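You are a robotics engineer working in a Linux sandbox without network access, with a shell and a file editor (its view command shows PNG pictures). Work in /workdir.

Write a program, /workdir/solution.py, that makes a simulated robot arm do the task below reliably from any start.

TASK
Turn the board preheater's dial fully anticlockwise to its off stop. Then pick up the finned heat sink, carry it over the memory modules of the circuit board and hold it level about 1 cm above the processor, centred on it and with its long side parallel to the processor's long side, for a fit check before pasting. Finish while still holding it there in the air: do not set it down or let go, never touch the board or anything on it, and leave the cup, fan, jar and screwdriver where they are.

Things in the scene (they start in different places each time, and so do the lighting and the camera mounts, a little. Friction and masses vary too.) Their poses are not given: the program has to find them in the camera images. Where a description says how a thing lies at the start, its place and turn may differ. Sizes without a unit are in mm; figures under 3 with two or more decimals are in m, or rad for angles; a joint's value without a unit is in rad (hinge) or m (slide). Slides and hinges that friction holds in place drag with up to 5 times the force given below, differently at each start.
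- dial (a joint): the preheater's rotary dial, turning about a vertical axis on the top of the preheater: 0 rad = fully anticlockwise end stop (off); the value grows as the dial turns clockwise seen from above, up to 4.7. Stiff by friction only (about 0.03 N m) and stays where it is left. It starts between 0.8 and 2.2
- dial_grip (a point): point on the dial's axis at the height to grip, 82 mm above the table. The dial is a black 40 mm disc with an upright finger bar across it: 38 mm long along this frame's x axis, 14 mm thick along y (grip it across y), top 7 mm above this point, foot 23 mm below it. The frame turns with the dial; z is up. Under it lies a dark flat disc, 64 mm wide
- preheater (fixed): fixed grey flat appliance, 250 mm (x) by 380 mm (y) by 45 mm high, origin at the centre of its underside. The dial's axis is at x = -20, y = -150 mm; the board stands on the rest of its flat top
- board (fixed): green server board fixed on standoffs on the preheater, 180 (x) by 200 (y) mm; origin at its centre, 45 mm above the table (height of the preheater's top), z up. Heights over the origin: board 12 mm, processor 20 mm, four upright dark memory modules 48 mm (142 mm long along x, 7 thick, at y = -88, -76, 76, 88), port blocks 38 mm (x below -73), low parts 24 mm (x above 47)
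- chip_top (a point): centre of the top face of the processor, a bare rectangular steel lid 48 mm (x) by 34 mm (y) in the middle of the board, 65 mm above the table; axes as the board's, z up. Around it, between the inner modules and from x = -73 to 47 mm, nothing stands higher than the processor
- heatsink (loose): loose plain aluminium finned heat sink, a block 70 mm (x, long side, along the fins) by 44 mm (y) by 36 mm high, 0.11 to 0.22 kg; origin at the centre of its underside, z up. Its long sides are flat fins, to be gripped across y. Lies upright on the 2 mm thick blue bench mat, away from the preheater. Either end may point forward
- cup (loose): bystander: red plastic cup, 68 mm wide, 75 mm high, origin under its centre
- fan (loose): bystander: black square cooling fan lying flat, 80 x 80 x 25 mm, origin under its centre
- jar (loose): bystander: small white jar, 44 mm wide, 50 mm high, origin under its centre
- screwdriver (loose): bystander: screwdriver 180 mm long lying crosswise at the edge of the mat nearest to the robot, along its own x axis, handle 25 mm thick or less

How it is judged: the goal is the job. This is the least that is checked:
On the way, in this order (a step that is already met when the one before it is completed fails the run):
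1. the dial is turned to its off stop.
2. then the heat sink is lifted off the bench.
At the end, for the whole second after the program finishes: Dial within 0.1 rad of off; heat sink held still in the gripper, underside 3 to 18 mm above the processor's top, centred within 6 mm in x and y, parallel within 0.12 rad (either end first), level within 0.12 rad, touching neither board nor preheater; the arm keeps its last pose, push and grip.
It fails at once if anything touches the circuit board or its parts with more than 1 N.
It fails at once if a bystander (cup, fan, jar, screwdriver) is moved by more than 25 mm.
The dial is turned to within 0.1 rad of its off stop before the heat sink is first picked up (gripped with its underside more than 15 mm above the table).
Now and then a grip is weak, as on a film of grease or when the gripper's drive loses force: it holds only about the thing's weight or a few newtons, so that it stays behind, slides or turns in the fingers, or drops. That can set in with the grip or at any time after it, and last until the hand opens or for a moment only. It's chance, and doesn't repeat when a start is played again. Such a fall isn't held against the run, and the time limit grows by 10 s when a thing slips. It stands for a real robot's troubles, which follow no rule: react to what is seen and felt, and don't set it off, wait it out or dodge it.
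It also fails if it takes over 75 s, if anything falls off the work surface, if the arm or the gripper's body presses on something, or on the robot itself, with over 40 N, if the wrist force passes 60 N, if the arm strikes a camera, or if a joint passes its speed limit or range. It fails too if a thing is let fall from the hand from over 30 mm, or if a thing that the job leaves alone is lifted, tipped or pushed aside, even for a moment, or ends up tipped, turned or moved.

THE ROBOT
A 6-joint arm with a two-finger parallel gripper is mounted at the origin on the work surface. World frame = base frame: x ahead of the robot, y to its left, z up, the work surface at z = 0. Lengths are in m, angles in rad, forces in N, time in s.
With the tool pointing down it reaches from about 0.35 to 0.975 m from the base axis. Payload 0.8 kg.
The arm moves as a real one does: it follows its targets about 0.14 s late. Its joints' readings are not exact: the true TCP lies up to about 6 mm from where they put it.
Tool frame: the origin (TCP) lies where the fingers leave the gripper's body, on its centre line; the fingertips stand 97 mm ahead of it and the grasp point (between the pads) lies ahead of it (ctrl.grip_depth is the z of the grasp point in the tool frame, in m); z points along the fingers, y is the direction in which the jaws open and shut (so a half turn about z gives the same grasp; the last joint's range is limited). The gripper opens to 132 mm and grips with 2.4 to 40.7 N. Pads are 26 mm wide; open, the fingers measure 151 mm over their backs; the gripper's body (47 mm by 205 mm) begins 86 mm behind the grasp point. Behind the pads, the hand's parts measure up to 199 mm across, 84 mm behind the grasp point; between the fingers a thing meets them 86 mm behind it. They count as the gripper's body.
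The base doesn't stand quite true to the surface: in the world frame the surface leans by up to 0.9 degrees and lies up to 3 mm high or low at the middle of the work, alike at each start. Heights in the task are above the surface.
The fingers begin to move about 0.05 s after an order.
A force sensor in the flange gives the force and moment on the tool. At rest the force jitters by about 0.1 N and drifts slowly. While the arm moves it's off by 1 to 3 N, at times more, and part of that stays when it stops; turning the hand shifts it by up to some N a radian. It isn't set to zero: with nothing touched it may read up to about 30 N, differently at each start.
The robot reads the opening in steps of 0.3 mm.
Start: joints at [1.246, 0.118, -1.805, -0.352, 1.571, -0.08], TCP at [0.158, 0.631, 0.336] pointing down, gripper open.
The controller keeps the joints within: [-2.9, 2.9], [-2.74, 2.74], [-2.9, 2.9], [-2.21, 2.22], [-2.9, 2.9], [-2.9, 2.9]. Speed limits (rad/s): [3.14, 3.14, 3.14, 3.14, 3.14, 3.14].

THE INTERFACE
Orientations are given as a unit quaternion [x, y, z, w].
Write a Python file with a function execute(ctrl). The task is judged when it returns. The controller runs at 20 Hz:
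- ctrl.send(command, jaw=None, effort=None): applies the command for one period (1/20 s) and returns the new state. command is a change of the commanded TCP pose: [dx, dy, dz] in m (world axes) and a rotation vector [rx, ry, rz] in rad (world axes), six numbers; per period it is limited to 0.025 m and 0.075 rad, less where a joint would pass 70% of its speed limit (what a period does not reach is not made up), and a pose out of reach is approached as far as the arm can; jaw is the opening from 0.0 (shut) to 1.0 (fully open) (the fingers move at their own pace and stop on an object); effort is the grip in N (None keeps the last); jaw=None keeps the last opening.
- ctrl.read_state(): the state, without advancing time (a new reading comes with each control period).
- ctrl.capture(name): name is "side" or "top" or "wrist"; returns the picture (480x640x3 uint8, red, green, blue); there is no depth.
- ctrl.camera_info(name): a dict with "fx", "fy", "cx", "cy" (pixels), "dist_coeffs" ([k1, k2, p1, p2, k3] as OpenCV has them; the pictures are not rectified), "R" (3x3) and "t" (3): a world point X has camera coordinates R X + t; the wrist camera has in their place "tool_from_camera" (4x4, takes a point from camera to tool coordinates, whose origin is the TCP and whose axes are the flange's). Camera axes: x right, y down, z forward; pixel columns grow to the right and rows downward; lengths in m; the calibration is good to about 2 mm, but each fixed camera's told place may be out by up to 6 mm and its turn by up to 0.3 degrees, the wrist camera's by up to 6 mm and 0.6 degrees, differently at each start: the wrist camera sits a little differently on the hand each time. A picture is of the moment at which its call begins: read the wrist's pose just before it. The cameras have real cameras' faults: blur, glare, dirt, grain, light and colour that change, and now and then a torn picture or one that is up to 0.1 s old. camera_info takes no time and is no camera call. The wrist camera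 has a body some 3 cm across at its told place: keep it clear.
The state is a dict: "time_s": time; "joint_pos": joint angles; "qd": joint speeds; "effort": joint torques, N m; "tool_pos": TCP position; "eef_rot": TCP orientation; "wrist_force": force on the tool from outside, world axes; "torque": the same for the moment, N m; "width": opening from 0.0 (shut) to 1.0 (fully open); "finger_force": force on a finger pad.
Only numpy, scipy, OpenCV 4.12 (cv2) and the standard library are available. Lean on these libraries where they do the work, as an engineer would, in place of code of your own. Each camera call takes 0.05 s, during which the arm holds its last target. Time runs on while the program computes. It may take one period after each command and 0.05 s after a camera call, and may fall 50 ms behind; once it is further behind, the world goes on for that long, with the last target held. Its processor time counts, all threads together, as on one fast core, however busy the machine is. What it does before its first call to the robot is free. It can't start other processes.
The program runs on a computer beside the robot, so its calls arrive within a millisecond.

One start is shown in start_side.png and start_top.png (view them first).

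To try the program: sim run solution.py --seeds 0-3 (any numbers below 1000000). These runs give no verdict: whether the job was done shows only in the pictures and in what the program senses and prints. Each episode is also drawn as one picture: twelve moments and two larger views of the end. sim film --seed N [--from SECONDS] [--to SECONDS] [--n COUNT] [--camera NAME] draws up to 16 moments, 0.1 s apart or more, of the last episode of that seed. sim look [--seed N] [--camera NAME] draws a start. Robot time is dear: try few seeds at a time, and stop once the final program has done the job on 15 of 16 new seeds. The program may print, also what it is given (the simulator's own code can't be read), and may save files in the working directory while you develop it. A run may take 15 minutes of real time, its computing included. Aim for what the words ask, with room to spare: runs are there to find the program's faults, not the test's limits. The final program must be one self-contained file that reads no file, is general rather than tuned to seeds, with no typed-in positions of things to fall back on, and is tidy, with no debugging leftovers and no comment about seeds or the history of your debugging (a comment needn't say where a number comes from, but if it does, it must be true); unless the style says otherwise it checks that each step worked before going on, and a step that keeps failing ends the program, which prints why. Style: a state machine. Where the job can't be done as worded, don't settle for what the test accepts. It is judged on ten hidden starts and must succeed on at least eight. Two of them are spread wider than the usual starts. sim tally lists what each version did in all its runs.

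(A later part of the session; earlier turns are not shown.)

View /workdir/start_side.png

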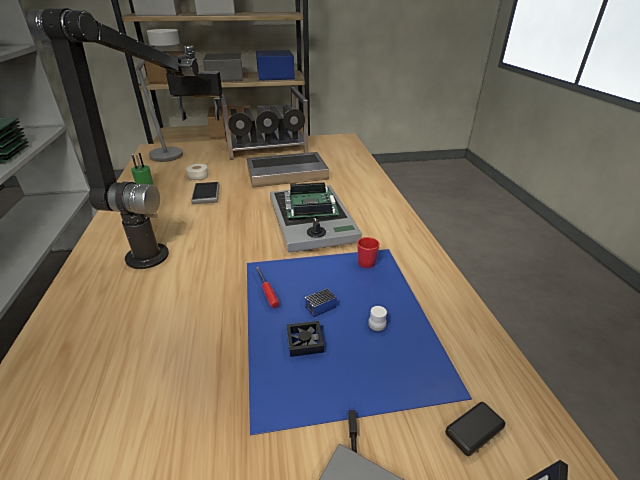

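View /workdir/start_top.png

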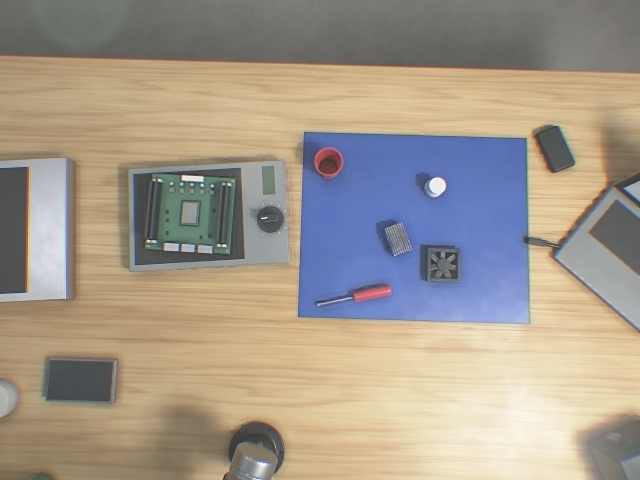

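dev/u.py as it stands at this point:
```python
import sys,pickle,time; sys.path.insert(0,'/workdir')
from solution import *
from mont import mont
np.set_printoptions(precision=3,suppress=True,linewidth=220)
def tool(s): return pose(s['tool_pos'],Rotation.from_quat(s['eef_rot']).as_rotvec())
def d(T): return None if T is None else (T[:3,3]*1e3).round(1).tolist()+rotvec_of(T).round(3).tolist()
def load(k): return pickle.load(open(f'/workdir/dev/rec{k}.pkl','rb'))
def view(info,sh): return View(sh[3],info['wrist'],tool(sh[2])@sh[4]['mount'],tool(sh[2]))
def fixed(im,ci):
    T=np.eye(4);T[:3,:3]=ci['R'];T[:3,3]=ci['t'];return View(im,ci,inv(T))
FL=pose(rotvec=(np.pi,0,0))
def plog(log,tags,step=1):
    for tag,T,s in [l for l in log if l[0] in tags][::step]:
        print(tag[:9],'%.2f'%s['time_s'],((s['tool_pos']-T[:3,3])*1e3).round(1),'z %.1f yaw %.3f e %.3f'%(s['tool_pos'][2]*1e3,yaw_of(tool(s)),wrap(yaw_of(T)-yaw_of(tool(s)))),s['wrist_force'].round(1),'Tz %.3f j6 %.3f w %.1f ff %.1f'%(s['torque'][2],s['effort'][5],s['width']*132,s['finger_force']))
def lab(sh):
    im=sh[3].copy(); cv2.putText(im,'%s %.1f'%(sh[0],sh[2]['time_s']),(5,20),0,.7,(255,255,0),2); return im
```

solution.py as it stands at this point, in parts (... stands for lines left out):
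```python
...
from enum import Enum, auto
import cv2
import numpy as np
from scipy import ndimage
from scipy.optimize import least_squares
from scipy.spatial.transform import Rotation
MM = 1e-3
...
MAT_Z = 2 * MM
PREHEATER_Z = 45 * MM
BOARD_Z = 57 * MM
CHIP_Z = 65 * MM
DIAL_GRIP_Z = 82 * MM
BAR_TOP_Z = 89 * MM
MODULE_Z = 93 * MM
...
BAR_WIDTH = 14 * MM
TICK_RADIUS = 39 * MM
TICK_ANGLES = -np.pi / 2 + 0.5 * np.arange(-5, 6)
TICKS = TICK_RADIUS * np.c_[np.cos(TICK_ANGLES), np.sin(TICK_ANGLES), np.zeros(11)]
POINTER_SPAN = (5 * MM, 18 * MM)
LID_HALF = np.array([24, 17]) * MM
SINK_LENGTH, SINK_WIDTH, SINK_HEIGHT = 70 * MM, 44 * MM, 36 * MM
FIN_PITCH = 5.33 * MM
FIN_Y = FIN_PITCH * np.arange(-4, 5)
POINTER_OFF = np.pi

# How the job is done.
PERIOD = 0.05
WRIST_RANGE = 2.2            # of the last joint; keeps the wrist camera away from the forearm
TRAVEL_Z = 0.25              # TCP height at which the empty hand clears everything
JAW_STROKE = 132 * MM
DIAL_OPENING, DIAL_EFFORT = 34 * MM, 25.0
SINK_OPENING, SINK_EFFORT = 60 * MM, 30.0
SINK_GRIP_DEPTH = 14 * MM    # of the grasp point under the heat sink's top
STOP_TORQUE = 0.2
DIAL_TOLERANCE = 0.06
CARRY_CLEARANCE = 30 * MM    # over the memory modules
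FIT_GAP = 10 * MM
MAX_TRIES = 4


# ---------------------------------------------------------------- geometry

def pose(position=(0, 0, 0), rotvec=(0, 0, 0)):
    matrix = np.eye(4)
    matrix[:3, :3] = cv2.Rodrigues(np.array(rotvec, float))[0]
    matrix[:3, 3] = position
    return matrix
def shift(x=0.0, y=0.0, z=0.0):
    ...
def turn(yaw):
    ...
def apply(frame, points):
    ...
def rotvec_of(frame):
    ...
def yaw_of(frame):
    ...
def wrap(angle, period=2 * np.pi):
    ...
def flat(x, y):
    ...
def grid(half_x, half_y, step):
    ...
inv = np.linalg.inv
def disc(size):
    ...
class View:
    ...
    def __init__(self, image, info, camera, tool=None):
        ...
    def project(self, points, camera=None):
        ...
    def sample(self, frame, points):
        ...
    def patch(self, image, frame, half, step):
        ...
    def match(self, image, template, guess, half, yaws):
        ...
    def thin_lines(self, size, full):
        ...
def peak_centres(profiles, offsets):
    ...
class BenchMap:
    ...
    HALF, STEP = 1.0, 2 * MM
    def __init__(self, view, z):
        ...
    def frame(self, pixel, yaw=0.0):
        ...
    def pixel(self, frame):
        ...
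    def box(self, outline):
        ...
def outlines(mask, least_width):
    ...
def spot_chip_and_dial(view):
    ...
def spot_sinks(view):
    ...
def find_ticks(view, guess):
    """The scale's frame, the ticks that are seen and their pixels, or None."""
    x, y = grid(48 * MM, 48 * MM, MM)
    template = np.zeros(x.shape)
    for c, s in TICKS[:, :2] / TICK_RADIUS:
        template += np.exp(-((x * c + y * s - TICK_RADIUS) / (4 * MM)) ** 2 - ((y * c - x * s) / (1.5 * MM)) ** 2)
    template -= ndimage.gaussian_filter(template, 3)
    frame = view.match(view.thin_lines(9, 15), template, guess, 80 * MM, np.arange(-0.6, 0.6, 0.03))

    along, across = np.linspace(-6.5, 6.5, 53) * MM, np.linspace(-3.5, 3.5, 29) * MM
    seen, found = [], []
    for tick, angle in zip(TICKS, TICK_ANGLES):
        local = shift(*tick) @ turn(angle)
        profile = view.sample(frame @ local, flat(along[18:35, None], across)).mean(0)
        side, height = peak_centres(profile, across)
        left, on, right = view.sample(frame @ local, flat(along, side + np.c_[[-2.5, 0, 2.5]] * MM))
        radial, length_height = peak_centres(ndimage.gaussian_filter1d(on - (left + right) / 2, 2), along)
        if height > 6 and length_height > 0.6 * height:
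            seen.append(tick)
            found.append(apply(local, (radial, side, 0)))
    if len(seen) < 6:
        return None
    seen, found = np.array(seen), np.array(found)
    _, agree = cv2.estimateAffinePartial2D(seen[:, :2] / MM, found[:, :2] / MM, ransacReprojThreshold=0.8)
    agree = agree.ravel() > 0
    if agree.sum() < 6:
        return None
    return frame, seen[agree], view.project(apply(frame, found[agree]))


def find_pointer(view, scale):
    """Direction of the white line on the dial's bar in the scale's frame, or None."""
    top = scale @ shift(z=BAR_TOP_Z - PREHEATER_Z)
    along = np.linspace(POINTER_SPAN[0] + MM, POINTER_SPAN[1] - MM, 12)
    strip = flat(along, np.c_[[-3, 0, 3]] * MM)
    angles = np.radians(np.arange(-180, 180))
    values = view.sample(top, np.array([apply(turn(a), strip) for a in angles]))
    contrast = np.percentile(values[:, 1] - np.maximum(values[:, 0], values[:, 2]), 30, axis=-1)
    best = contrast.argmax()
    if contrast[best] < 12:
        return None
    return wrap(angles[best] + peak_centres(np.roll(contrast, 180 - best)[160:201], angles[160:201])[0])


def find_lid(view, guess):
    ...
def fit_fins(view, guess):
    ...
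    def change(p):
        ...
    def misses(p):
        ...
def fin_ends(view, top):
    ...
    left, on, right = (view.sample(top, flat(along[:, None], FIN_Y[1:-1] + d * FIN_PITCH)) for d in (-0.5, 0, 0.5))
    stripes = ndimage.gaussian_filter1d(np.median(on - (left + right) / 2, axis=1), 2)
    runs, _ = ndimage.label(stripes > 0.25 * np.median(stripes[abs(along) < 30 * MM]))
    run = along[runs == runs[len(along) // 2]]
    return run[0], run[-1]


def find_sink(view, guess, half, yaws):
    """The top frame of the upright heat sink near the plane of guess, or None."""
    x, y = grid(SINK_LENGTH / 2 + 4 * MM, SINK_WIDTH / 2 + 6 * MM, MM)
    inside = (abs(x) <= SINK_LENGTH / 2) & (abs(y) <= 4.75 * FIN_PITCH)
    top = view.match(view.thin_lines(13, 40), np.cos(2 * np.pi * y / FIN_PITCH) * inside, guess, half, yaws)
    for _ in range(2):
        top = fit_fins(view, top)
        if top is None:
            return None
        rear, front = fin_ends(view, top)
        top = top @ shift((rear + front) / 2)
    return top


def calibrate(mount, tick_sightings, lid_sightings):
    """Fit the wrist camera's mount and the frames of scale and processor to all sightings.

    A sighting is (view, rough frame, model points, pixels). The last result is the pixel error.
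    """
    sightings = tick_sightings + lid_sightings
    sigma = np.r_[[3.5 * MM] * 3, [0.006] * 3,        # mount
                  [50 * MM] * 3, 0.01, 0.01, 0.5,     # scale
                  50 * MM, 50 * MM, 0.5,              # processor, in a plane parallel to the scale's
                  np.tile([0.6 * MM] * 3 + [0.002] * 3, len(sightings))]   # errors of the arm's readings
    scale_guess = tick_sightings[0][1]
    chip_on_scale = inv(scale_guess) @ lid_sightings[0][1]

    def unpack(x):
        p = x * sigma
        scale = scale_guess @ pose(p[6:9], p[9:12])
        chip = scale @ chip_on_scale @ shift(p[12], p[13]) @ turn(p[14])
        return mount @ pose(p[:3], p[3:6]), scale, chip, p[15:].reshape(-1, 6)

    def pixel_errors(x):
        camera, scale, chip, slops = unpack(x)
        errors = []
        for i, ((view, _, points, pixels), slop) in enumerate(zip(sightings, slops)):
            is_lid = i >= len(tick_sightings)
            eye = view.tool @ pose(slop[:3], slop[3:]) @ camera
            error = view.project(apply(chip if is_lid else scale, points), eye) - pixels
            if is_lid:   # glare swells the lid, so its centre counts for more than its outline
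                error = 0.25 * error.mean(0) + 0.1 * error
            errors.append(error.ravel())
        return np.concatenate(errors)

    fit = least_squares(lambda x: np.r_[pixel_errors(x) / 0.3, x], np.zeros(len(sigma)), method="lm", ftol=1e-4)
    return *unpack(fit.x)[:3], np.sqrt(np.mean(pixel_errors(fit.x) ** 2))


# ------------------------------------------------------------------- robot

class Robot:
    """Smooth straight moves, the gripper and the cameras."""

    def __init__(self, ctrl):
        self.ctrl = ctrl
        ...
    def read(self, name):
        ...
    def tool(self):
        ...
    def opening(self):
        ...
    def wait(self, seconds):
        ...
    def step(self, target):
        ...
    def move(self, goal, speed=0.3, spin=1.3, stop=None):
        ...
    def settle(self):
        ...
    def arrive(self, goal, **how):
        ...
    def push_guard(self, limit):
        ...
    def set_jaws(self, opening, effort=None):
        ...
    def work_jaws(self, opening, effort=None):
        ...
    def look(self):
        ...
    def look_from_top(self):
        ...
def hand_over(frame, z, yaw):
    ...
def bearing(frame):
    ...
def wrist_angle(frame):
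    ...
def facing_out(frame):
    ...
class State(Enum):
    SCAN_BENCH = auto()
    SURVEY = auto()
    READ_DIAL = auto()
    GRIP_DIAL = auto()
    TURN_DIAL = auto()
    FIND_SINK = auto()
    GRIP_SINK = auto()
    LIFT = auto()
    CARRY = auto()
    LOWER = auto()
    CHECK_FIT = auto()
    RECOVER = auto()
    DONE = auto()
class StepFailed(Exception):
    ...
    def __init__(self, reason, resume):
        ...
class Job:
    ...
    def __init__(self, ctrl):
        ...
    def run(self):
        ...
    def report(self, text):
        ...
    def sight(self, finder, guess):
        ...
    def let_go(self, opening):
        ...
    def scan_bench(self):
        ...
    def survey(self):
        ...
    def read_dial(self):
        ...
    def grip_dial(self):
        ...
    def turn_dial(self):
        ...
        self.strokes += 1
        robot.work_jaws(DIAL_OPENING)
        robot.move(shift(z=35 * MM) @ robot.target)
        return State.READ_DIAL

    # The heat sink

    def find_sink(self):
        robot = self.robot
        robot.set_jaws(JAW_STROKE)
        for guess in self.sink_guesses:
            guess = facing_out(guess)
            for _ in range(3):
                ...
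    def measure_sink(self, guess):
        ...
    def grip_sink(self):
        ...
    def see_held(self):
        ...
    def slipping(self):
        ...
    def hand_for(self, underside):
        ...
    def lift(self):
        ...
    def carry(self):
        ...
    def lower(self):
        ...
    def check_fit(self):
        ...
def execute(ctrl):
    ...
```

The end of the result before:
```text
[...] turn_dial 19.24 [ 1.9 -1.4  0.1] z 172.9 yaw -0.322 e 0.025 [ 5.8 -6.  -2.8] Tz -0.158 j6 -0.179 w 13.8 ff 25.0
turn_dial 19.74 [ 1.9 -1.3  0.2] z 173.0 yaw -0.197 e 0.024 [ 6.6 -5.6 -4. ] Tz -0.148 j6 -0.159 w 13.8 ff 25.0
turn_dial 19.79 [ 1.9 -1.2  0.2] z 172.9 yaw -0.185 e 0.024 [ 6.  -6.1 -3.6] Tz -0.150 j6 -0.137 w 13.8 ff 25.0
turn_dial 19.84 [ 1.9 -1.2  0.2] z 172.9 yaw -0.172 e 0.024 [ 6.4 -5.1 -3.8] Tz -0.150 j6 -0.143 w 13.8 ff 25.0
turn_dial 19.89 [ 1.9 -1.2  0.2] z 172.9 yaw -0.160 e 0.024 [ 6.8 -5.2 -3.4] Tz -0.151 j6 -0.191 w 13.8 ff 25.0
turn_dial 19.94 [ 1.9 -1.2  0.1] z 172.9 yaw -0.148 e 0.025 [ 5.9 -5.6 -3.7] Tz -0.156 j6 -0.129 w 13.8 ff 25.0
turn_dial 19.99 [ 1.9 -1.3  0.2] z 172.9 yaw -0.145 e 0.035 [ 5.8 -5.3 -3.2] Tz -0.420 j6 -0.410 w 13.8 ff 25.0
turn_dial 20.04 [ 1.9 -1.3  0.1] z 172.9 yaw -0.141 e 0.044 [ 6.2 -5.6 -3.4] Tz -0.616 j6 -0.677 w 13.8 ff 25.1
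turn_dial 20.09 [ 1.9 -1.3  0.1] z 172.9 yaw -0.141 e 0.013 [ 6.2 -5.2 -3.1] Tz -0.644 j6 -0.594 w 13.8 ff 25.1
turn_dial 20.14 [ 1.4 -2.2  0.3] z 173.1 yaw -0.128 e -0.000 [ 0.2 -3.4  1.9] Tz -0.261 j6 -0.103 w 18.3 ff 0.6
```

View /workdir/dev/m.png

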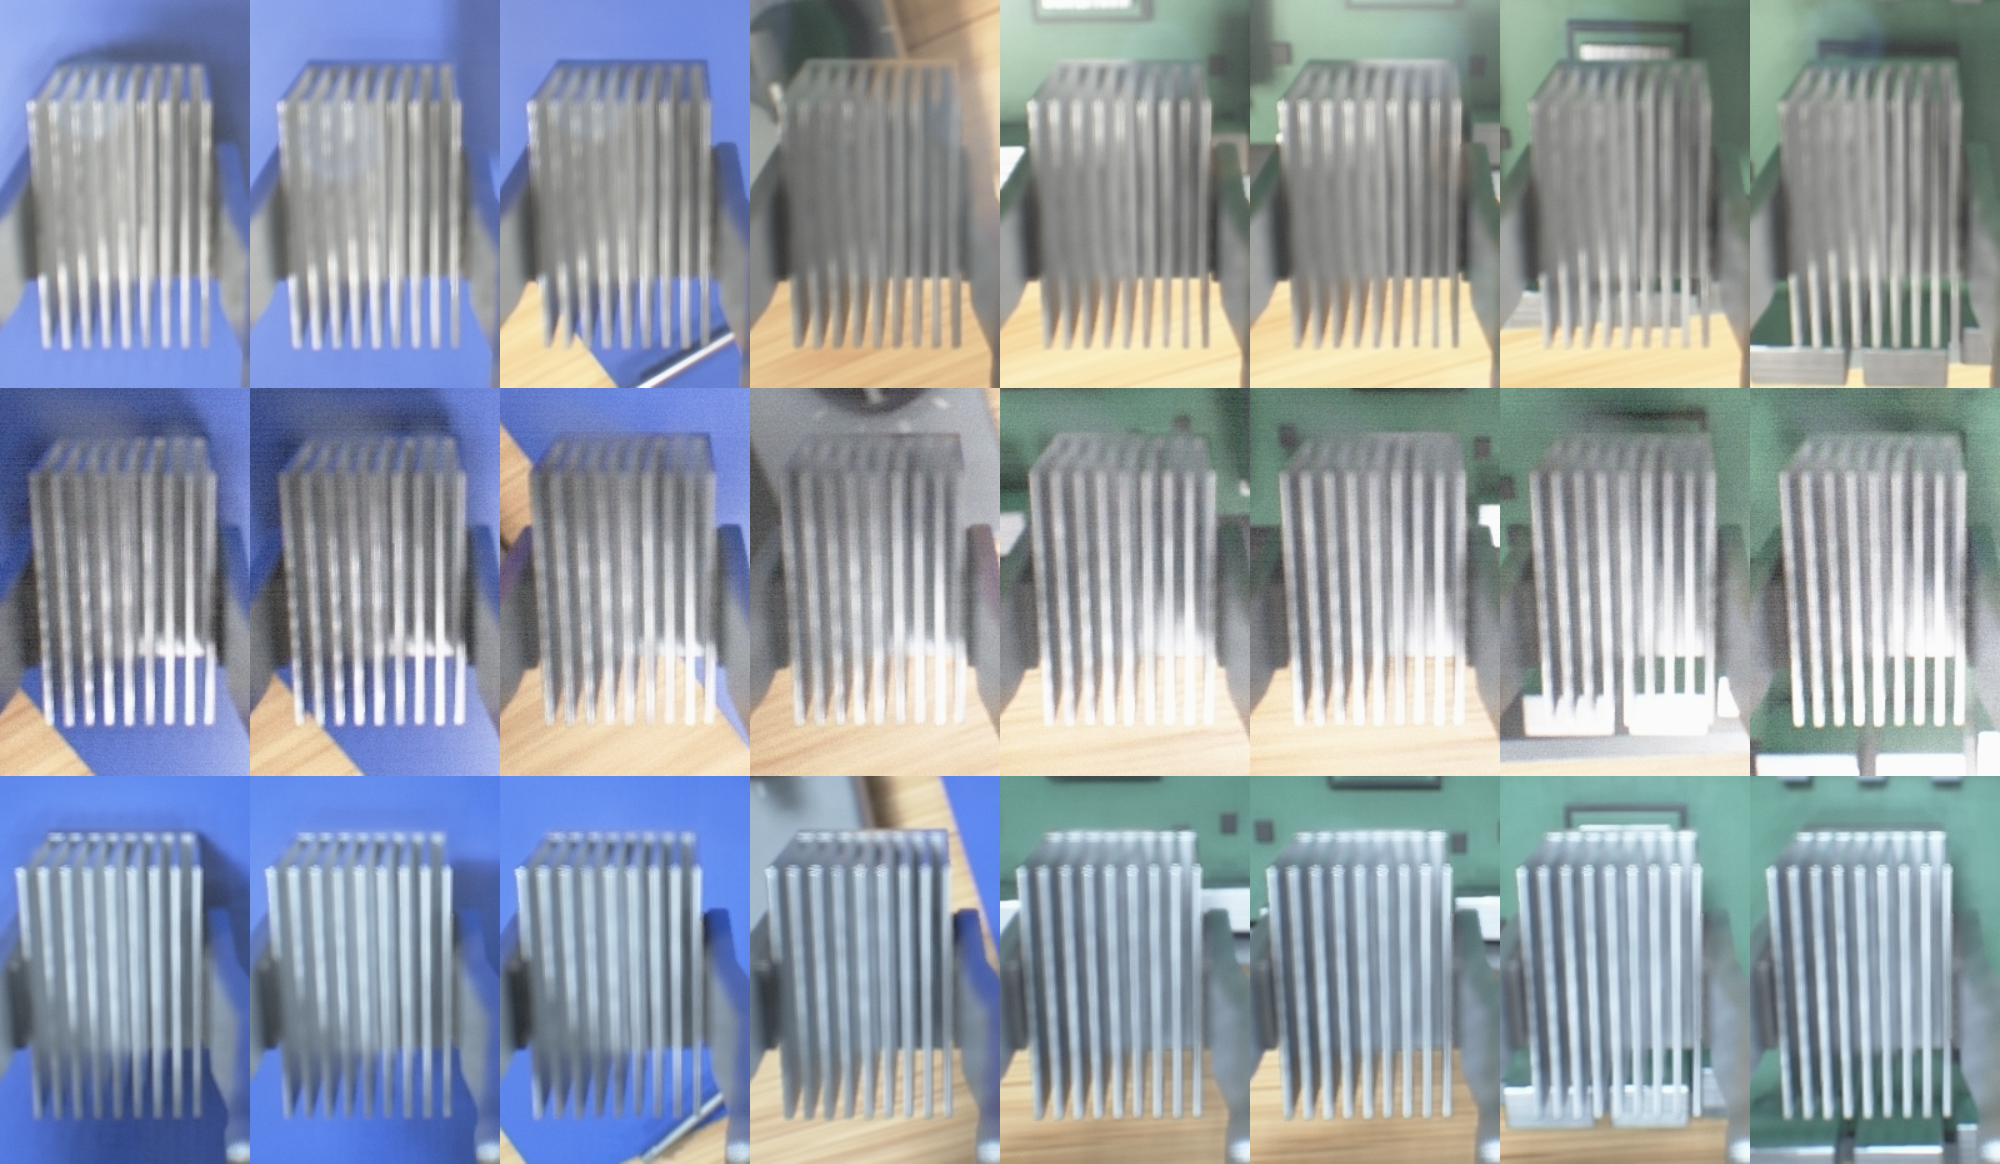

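```bash
cd /workdir; cat > dev/a6.py <<'E'
from u import *
def tri(obs):
    A=0;b=0
    for o,r in obs:
        r=r/np.linalg.norm(r); P=np.eye(3)-np.outer(r,r); A=A+P; b=b+P@o
    return np.linalg.solve(A,b)
for k in map(int,sys.argv[1:]):
    info,shots,log=load(k); J=shots[-1][4]; print('== rec',k,d(J['scale']),d(J['chip']))
    last=-9; ot=[];ol=[]
    for sh in shots:
        if sh[1]=='wrist' and sh[0] in('survey','read_dial') and sh[2]['time_s']-last>.8 and (k!=1 or sh[2]['time_s']<13):
            last=sh[2]['time_s']; sh[4]['mount']=J['mount']; v=view(info,sh)
            for nm,f,g,o in(('tick',find_ticks,J['scale'],ot),('lid',find_lid,J['chip'],ol)):
                r=f(v,g)
                if r:
                    ok,rv,tv=cv2.solvePnP(r[1],r[2],v.matrix,None); T=v.camera@pose(tv.ravel(),rv.ravel()); print('%.1f'%last,nm,len(r[1]),d(T)); o.append((v.camera[:3,3],T[:3,3]-v.camera[:3,3]))
    print('tri',tri(ot)*1e3,tri(ol)*1e3)
    print([ (round(l[2]['time_s'],1),(l[2]['tool_pos']*1e3).round(1).tolist()) for l in log[:16:3]])
    E=[(a[2]['time_s'],(a[2]['tool_pos']-a[1][:3,3])*1e3) for p,a,b in zip(log[16:],log[17:],log[18:]) if (p[1]==a[1]).all()]
    if k==3: print(' '.join('%.2f:%.1f'%(t,e[1]) for t,e in E[::2]))
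    print('median',np.median([e for t,e in E],axis=0))
E
python3 dev/a6.py 0 1 2 3
```

```text
== rec 0 [582.8, 44.5, 48.4, 0.003, 0.006, -0.257] [647.9, 237.2, 68.7, 0.003, 0.006, -0.324]
5.2 lid 4 [648.4, 237.3, 71.3, -0.014, -0.044, -0.32]
7.0 tick 10 [581.8, 44.4, 47.8, 0.006, 0.002, -0.26]
7.0 lid 4 [649.4, 233.9, 75.9, 0.036, -0.041, -0.337]
9.4 tick 10 [582.7, 44.5, 48.1, -0.006, 0.008, -0.257]
11.2 tick 10 [582.9, 44.5, 48.6, 0.001, -0.001, -0.258]
13.2 tick 10 [582.8, 44.7, 48.1, 0.007, 0.024, -0.253]
14.3 tick 10 [582.8, 44.4, 48.6, -0.001, 0.013, -0.255]
21.4 tick 9 [582.7, 44.6, 48.0, 0.012, 0.006, -0.259]
tri [582.718  44.546  48.591] [647.72  237.271  68.545]
[(0.1, [156.3, 630.0, 328.8]), (0.2, [156.2, 629.5, 327.7]), (0.3, [156.1, 629.3, 327.0]), (0.5, [156.2, 629.7, 328.2]), (0.7, [156.3, 629.9, 328.5]), (0.8, [156.2, 629.5, 327.5])]
median [-0.043  0.195  0.285]
== rec 1 [514.8, 3.5, 45.0, 0.0, 0.0, -0.303] [575.3, 183.7, 65.0, 0.0, 0.0, -0.303]
4.6 lid 4 [578.3, 182.9, 64.3, -0.023, 0.038, -0.294]
6.6 tick 9 [513.5, -2.1, 42.4, 0.007, 0.02, -0.761]
6.6 lid 4 [578.4, 183.0, 64.3, 0.044, -0.015, -0.303]
9.0 tick 10 [512.9, 0.3, 44.5, 0.002, 0.007, -0.256]
10.8 tick 10 [514.0, -1.0, 43.4, 0.001, 0.02, -0.758]
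12.7 tick 11 [513.5, -2.8, 43.7, 0.011, -0.006, -0.26]
tri [513.186  -1.276  42.118] [578.451 182.883  64.834]
[(0.1, [156.3, 630.0, 328.8]), (0.2, [156.2, 629.5, 327.7]), (0.3, [156.1, 629.3, 327.0]), (0.5, [156.2, 629.7, 328.1]), (0.7, [156.3, 629.9, 328.5]), (0.8, [156.2, 629.5, 327.5])]
median [ 0.715 -1.524  0.125]
== rec 2 [625.7, -18.3, 53.8, 0.006, 0.006, -0.113] [674.2, 178.2, 74.7, 0.006, 0.006, -0.113]
5.3 lid 4 [673.8, 178.2, 74.1, 0.034, 0.047, -0.12]
8.3 tick 9 [624.7, -18.9, 52.3, 0.009, 0.022, -0.116]
8.3 lid 4 [674.2, 178.3, 74.1, 0.031, 0.003, -0.113]
10.8 tick 10 [625.6, -18.3, 53.4, 0.006, 0.013, -0.113]
12.6 tick 11 [625.7, -18.3, 53.8, 0.013, -0.0, -0.115]
14.5 tick 11 [625.6, -18.3, 54.0, 0.008, -0.001, -0.114]
15.3 tick 11 [625.6, -18.2, 53.7, 0.008, 0.006, -0.113]
22.8 tick 10 [625.5, -18.2, 53.0, 0.004, 0.01, -0.113]
tri [625.627 -18.253  53.836] [674.068 178.208  74.424]
[(0.1, [156.4, 630.0, 328.9]), (0.2, [156.2, 629.5, 327.7]), (0.3, [156.1, 629.3, 327.1]), (0.5, [156.2, 629.7, 328.2]), (0.7, [156.3, 629.9, 328.5]), (0.8, [156.2, 629.5, 327.5])]
median [ 0.614 -0.156  0.081]
== rec 3 [606.4, -20.8, 50.0, 0.005, 0.006, -0.185] [650.1, 180.1, 70.8, 0.005, 0.006, -0.064]
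4.7 lid 4 [649.0, 179.6, 66.0, 0.036, 0.091, -0.078]
6.6 tick 9 [606.3, -21.2, 50.4, 0.003, 0.012, -0.187]
6.6 lid 4 [649.7, 180.6, 69.5, -0.014, 0.012, -0.06]
8.8 tick 10 [606.2, -20.9, 49.5, -0.005, 0.012, -0.185]
10.7 tick 11 [606.5, -21.0, 50.7, 0.013, -0.004, -0.187]
12.5 tick 11 [606.4, -20.8, 50.4, 0.007, 0.011, -0.184]
13.4 tick 11 [606.4, -20.8, 50.2, 0.009, 0.007, -0.185]
21.9 tick 9 [606.3, -20.8, 49.7, 0.012, 0.003, -0.186]
tri [606.437 -20.904  50.541] [650.274 180.061  71.215]
[(0.1, [156.4, 630.0, 328.8]), (0.2, [156.2, 629.5, 327.7]), (0.3, [156.1, 629.3, 327.1]), (0.5, [156.2, 629.7, 328.2]), (0.7, [156.3, 629.9, 328.5]), (0.8, [156.2, 629.5, 327.5])]
3.49:0.5 3.59:1.1 3.69:2.6 3.79:2.6 3.89:3.2 3.99:3.6 4.44:-3.0 4.54:-5.7 4.64:-7.0 4.74:-6.9 5.94:-4.9 6.04:-2.0 6.14:1.3 6.24:1.9 6.34:-0.9 6.44:-0.6 6.54:-0.6 6.74:-0.7 7.99:-6.5 8.09:-5.4 8.19:-3.1 8.29:-0.6 8.39:-0.6 8.49:-2.1 8.59:-0.9 8.69:-0.3 8.79:-0.5 10.47:-2.4 10.57:-2.5 10.67:-2.5 12.34:-2.5 12.44:-2.6 12.79:-2.4 13.09:-1.7 13.19:-2.0 13.29:-2.2 13.39:-2.3 13.64:-2.4 14.19:-2.9 14.29:-2.8 14.39:-2.6 14.49:-2.5 14.59:-2.4 14.69:-2.4 14.79:-2.3 15.69:-2.7 15.79:-2.7 15.89:-2.7 15.99:-2.7 16.09:-2.3 16.19:-2.2 20.14:-2.2 20.24:-6.7 20.34:-8.8 20.44:-9.2 20.54:-7.8 21.64:-2.4 21.74:-2.6 21.84:-2.7 22.09:-2.6 23.74:-4.2 23.84:-3.9 23.94:-1.6 24.04:-1.3 24.14:-0.7 24.24:-0.7 24.34:-0.8 24.65:-2.0 25.45:-1.7 25.55:-2.3 25.65:-2.4 25.75:-2.4 25.85:-2.4 27.30:-2.2 27.40:-2.4 27.50:-2.3 27.60:-2.3 27.70:-1.8 27.80:-1.8 32.20:-4.0 32.30:-3.9 32.40:-3.2 32.50:-2.6 32.60:-2.4 32.80:-2.3 34.95:-2.3 35.05:-2.3 35.15:-2.3 35.25:-2.3
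median [ 0.923 -2.372  0.259]
```

```bash
cd /workdir; cat > dev/a7.py <<'E'
from u import *
EDGES=np.array([(35,0,-36),(35,0,0),(-35,0,-31),(-35,0,0)])*MM
out=[]
for k in (0,2,3):
    info,shots,log=load(k); A=[];B=[]
    for sh in shots:
        if sh[1]=='wrist' and sh[4]['held'] is not None:
            v=view(info,sh); top=v.tool@sh[4]['held']
            c=np.sort(v.project(apply(top,[(35*MM,22*MM,-18*MM),(35*MM,-22*MM,-18*MM)]))[:,0]).astype(int)
            g=ndimage.gaussian_filter(np.sqrt(v.rgb[:,c[0]:c[1]]),(1.5,2,0),order=(1,0,0))
            comb=np.linalg.norm(g-ndimage.gaussian_filter1d(g,7,axis=1),axis=2).mean(1); plain=np.linalg.norm(g.mean(1),axis=1)
            A.append(plain);B.append(comb)
    rows=v.project(apply(top,EDGES))[:,1]; print(rows)
    for P,rr in((A,rows[:1]),(B,rows[1:])):
        for r in rr: print([int(r)-12+p[int(r)-12:int(r)+13].argmax().item() for p in P], np.array([p[int(r)-12:int(r)+13].max() for p in P]).round(2)[::3], np.median(P).round(3))
    out+=[np.repeat(np.array(A).T*400,6,1),np.repeat(np.array(B).T*1000,6,1)]
cv2.imwrite('dev/m.png',cv2.resize(np.hstack(out)[150:].clip(0,255).astype(np.uint8),None,fx=2,fy=2.5))
E
python3 dev/a7.py
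```

View /workdir/dev/m.png

```text
[206.569 236.495 377.124 430.335]
[211, 211, 210, 207, 207, 207, 207, 207, 208, 206, 207, 207, 212, 212, 212, 212, 206, 208, 197, 207, 204, 206, 206] [0.38 0.34 0.59 0.56 0.12 0.16 0.6  0.34] 0.026
[240, 240, 240, 240, 240, 240, 240, 240, 240, 241, 240, 240, 240, 240, 240, 240, 240, 240, 224, 240, 240, 240, 240] [0.15 0.13 0.1  0.05 0.14 0.16 0.07 0.09] 0.019
[378, 378, 377, 377, 378, 378, 378, 378, 379, 379, 379, 379, 379, 379, 379, 379, 379, 380, 389, 388, 380, 380, 380] [0.08 0.09 0.09 0.15 0.17 0.18 0.1  0.08] 0.019
[433, 433, 432, 433, 433, 442, 442, 432, 432, 432, 432, 432, 433, 432, 432, 432, 433, 433, 418, 433, 432, 432, 432] [0.17 0.17 0.2  0.13 0.14 0.14 0.13 0.32] 0.019
[196.689 228.497 365.031 418.231]
[200, 199, 199, 200, 195, 195, 195, 195, 195, 197, 197, 195, 195, 195, 195, 194, 196, 193, 195, 196] [0.33 0.18 0.32 0.23 0.28 0.08 0.53] 0.035
[227, 228, 228, 226, 228, 226, 227, 226, 228, 226, 226, 227, 227, 227, 228, 227, 226, 226, 227, 227] [0.09 0.09 0.08 0.12 0.12 0.13 0.12] 0.029
[372, 372, 372, 372, 372, 371, 362, 360, 372, 371, 371, 372, 372, 372, 371, 372, 372, 372, 372, 372] [0.2  0.19 0.07 0.06 0.07 0.04 0.21] 0.029
[424, 424, 424, 424, 424, 424, 423, 424, 423, 424, 424, 424, 424, 424, 425, 417, 406, 409, 425, 425] [0.37 0.2  0.06 0.1  0.06 0.09 0.36] 0.029
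[197.026 228.201 366.165 419.273]
[205, 205, 205, 204, 204, 204, 204, 205, 204, 205, 204, 204, 204, 204, 204, 204, 203, 204, 199, 204, 204, 204] [0.59 0.45 0.37 0.37 0.89 0.81 0.73 1.1 ] 0.023
[232, 232, 232, 232, 231, 231, 231, 231, 231, 230, 231, 231, 230, 231, 230, 230, 231, 230, 231, 231, 231, 231] [0.22 0.2  0.2  0.22 0.24 0.22 0.24 0.26] 0.023
[376, 376, 376, 376, 375, 375, 375, 375, 375, 375, 376, 377, 377, 377, 377, 377, 375, 377, 375, 376, 375, 375] [0.07 0.05 0.08 0.13 0.06 0.07 0.14 0.14] 0.023
[428, 428, 428, 428, 427, 427, 429, 428, 428, 428, 428, 427, 427, 427, 427, 427, 427, 427, 427, 414, 428, 428] [0.15 0.11 0.14 0.13 0.16 0.19 0.12 0.44] 0.023
```

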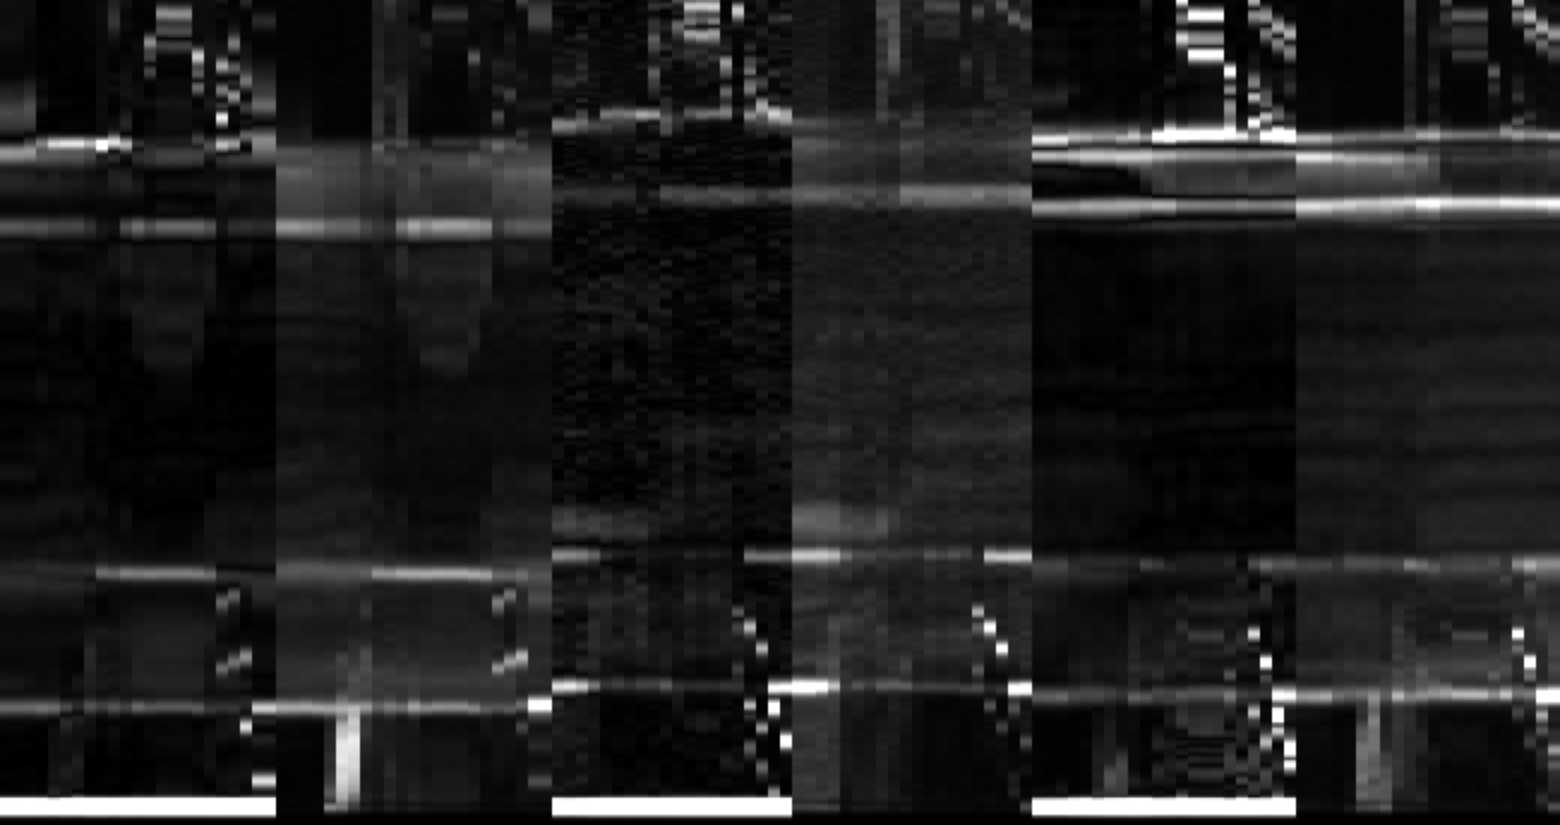

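```bash
cd /workdir; python3 - <<'E'
s=open('solution.py').read()
s=s[:s.index("# ------------------------------------------------------------------- robot")]
a=s.index("# Shapes."); b=s.index("# ---------------------------------------------------------------- geometry")
s=s[:a]+'''# The dial. The frame of its scale of white ticks lies on its axis, with the preheater's axes.
BAR_WIDTH = 14 * MM
DIAL_RANGE = 4.7
TICK_RADIUS, TICK_STEP = 39 * MM, 0.5
TICK_ANGLES = -np.pi / 2 + TICK_STEP * np.arange(-5, 6)
TICKS = TICK_RADIUS * np.c_[np.cos(TICK_ANGLES), np.sin(TICK_ANGLES), np.zeros(11)]
POINTER_SPAN = (5 * MM, 18 * MM)   # radii of the white line on the bar
POINTER_OFF = np.pi + 0.05         # its direction in the scale's frame at the off stop

# The processor and the heat sink, each in a frame at the centre of its top.
LID_HALF = np.array([24, 17]) * MM
SINK_LENGTH, SINK_WIDTH, SINK_HEIGHT = 70 * MM, 44 * MM, 36 * MM
FIN_PITCH = 5.3 * MM
FIN_Y = FIN_PITCH * np.arange(-4, 5)
# Edges that look like combs in the hand: front fin ends, rear of the base plate, rear fin ends.
COMBS = np.array([(35, 0, 0), (-35, 0, -31), (-35, 0, 0)]) * MM

# How the job is done.
PERIOD = 0.05
WRIST_RANGE = 2.2                  # of the last joint; keeps the wrist camera away from the forearm
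TRAVEL_Z = 0.25                    # TCP height at which the empty hand clears everything
LOOK_HEIGHT = 0.185                # of the TCP over a thing that it measures
JAW_STROKE = 132 * MM
GRIP_FORCE = 30.0
DIAL_OPENING, SINK_OPENING = 34 * MM, 60 * MM
SINK_GRIP_DEPTH = 14 * MM          # of the grasp point under the heat sink's top
STOP_TORQUE = 0.27                 # N m; a rise that the dial's friction cannot explain
DIAL_TOLERANCE = 0.06
SLIP_PIXELS = 3                    # about 2 mm or 0.04 rad in the hand
CARRY_GAP = MODULE_Z - CHIP_Z + 30 * MM   # heat sink's underside over the processor's top
FIT_GAP = 10 * MM
MAX_TRIES = 3


'''+s[b:]
for a,b in [("guess, 80 * MM, np.arange(-0.6, 0.6, 0.03))","guess, 80 * MM, np.linspace(-0.5, 0.5, 19) * TICK_STEP)"),
("def find_pointer(",'''def number_ticks(sightings, rough):
    """The sightings again, with the scale turned by whole ticks so that the most ticks are seen.

    One picture cannot tell this when the dial's bar hides an end of the scale.
    """
    def merit(option):
        return sum(len(points) - 2 * yaw_of(inv(rough) @ frame) ** 2 for _, frame, points, _ in option)

    return max(([(view, *found) for view, frame, _, _ in sightings
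                 if (found := find_ticks(view, frame @ turn(steps * TICK_STEP)))]
                for steps in (-1, 0, 1)), key=merit)


def find_pointer('''),
("def find_sink(","def find_fins("),
("def calibrate(",'''def comb_offsets(view, held):
    """How many pixel rows each of COMBS lies from where it would with the heat sink at held.

    Gives the offsets from -15 to 15 and, for each comb, how clearly an edge shows at each.
    """
    top = view.tool @ held
    sides = [(SINK_LENGTH / 2, y, -SINK_HEIGHT / 2) for y in (SINK_WIDTH / 2, -SINK_WIDTH / 2)]
    left, right = np.sort(view.project(apply(top, sides))[:, 0]).astype(int)
    slope = ndimage.gaussian_filter(np.sqrt(view.rgb[:, left:right]), (1.5, 2, 0), order=(1, 0, 0))
    teeth = np.linalg.norm(slope - ndimage.gaussian_filter1d(slope, 7, axis=1), axis=2).mean(1)
    clarity = ndimage.white_tophat(teeth, 11) / np.median(teeth)
    rows = np.round(view.project(apply(top, COMBS))[:, 1]).astype(int)
    return clarity.take(rows[:, None] + ROW_OFFSETS, mode="clip")


def calibrate('''),
]:
    assert a in s,a; s=s.replace(a,b)
s=s.replace('''def comb_offsets(view, held):
    """How many pixel rows each of COMBS lies from where it would with the heat sink at held.

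    Gives the offsets from -15 to 15 and, for each comb, how clearly an edge shows at each.
    """''','''def comb_clarity(view, held):
    """How clearly each of COMBS shows at ROW_OFFSETS from its place with the heat sink at held."""''')
s=s.replace("\n\n# How the job","\nROW_OFFSETS = np.arange(-18, 19)   # pixel rows searched around each of them\n\n# How the job")
open('dev/head.py','w').write(s)
E
cat > dev/a8.py <<'E'
from u import *
from head import comb_clarity,ROW_OFFSETS
for k in (0,2,3):
    info,shots,log=load(k); w=[sh for sh in shots if sh[1]=='wrist' and sh[4]['held'] is not None]; H=w[0][4]['held']
    t=time.process_time(); C=np.array([comb_clarity(view(info,sh),H) for sh in w]); print((time.process_time()-t)/len(w))
    for e in range(3):
        r=ROW_OFFSETS[C[0,e].argmax()]; near=abs(ROW_OFFSETS-r)<=3; far=abs(ROW_OFFSETS-r)>6
        print(k,e,r,'near',C[:,e][:,near].max(1).round(1)); print('       far',C[:,e][:,far].max(1).round(1))
E
python3 dev/a8.py
```

```text
0.02033182304347826
0 0 1 near [7.3 7.2 5.9 7.1 3.6 3.1 3.3 2.8 0.9 0.9 3.4 5.5 6.4 9.3 9.2 9.1 6.6 3.9 0.6 1.8 2.  1.5 1.5]
       far [0.9 0.9 0.8 0.5 0.4 0.3 0.4 0.3 0.2 0.4 0.2 0.3 0.5 0.4 0.4 0.3 0.4 0.2 0.2 0.6 0.6 0.4 0.5]
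0 1 5 near [ 2.9  2.8  2.3  3.5  2.1  1.9  2.2  3.8  4.6  4.1  5.4  6.1 10.  10.7 10.7 10.6  8.5  5.1  2.6  2.8  2.7  0.7  0.8]
       far [0.4 0.3 0.3 0.3 0.2 0.7 0.4 0.9 0.3 0.2 0.2 0.1 0.2 0.3 0.3 0.3 0.  0.1 4.4 4.  0.2 0.6 0.6]
0 2 6 near [10.   9.8  8.9 12.4  7.4  3.4  0.8  6.8  2.1  2.8  2.4  4.7  6.2  7.   6.9  7.   5.4  2.   1.6  2.2  3.7 11.5 11.1]
       far [0.3 0.3 0.4 0.7 0.8 0.8 1.3 0.9 0.3 0.3 0.4 0.2 0.6 0.9 0.7 0.7 0.6 0.4 4.8 5.1 6.5 0.5 0.5]
0.01802244945
2 0 -1 near [1.3 1.8 1.7 1.6 1.8 1.3 1.8 0.8 1.  2.3 2.5 2.4 2.6 2.4 2.4 2.7 1.9 2.  2.4 2.3]
       far [0.6 0.7 0.5 0.3 0.3 0.3 0.5 0.4 0.4 0.6 0.2 0.5 0.2 0.2 0.2 0.5 0.2 0.3 0.2 0.3]
2 1 7 near [5.1 5.3 4.8 4.5 2.8 1.6 1.3 0.6 0.8 0.9 0.9 1.8 1.4 1.7 1.3 0.4 5.2 5.4 5.2 5.2]
       far [1.1 0.9 0.6 0.5 0.9 0.8 1.  0.6 0.5 0.3 0.3 0.4 0.3 0.2 0.5 0.3 0.3 0.5 0.2 0.4]
2 2 6 near [10.4 10.9  9.   4.4  0.8  2.1  1.5  1.6  1.6  1.6  1.3  1.4  1.5  1.3  1.7  1.3  0.7  1.6  9.8 11.9]
       far [0.9 0.9 0.4 0.5 0.7 0.7 0.2 0.5 0.3 0.6 0.3 0.5 0.4 0.4 0.6 1.7 7.6 8.5 1.  0.4]
0.016520060863636353
3 0 4 near [13.2 13.4 13.6 13.8 11.   7.2  7.1  7.2  7.8  4.5  8.8  9.1  7.8  6.9  7.   6.9  6.6  6.6  6.4  6.5  6.8  7. ]
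       far [11.6 11.7 11.6  9.8  6.9  4.9  4.6  5.2  3.9  1.3  2.6  1.3  0.7  1.1  1.   1.   1.   0.7  0.8  0.8  0.8  1. ]
3 1 10 near [2.6 2.9 2.9 1.6 2.9 2.3 2.3 2.2 2.1 2.8 3.  2.2 1.1 1.1 1.2 1.1 1.4 0.3 3.4 4.4 2.7 2.7]
       far [0.4 0.4 0.5 0.5 0.2 0.2 0.2 0.2 0.1 0.  0.2 0.2 0.2 0.1 0.2 0.2 0.2 0.1 0.2 0.8 0.1 0.1]
3 2 9 near [ 9.2  9.6 11.3  6.4  4.1  3.3  2.5  2.2  6.3  1.9  2.7  3.5  4.7  5.6  5.7  5.7  3.6  4.9  2.8  3.3 10.8 12.5]
       far [ 1.2  1.   1.4  0.3  0.7  0.4  0.8  0.1  0.6  0.2  0.4  0.2  0.7  0.9  1.   1.   1.4  0.7  7.7 12.3  3.   0.4]
```

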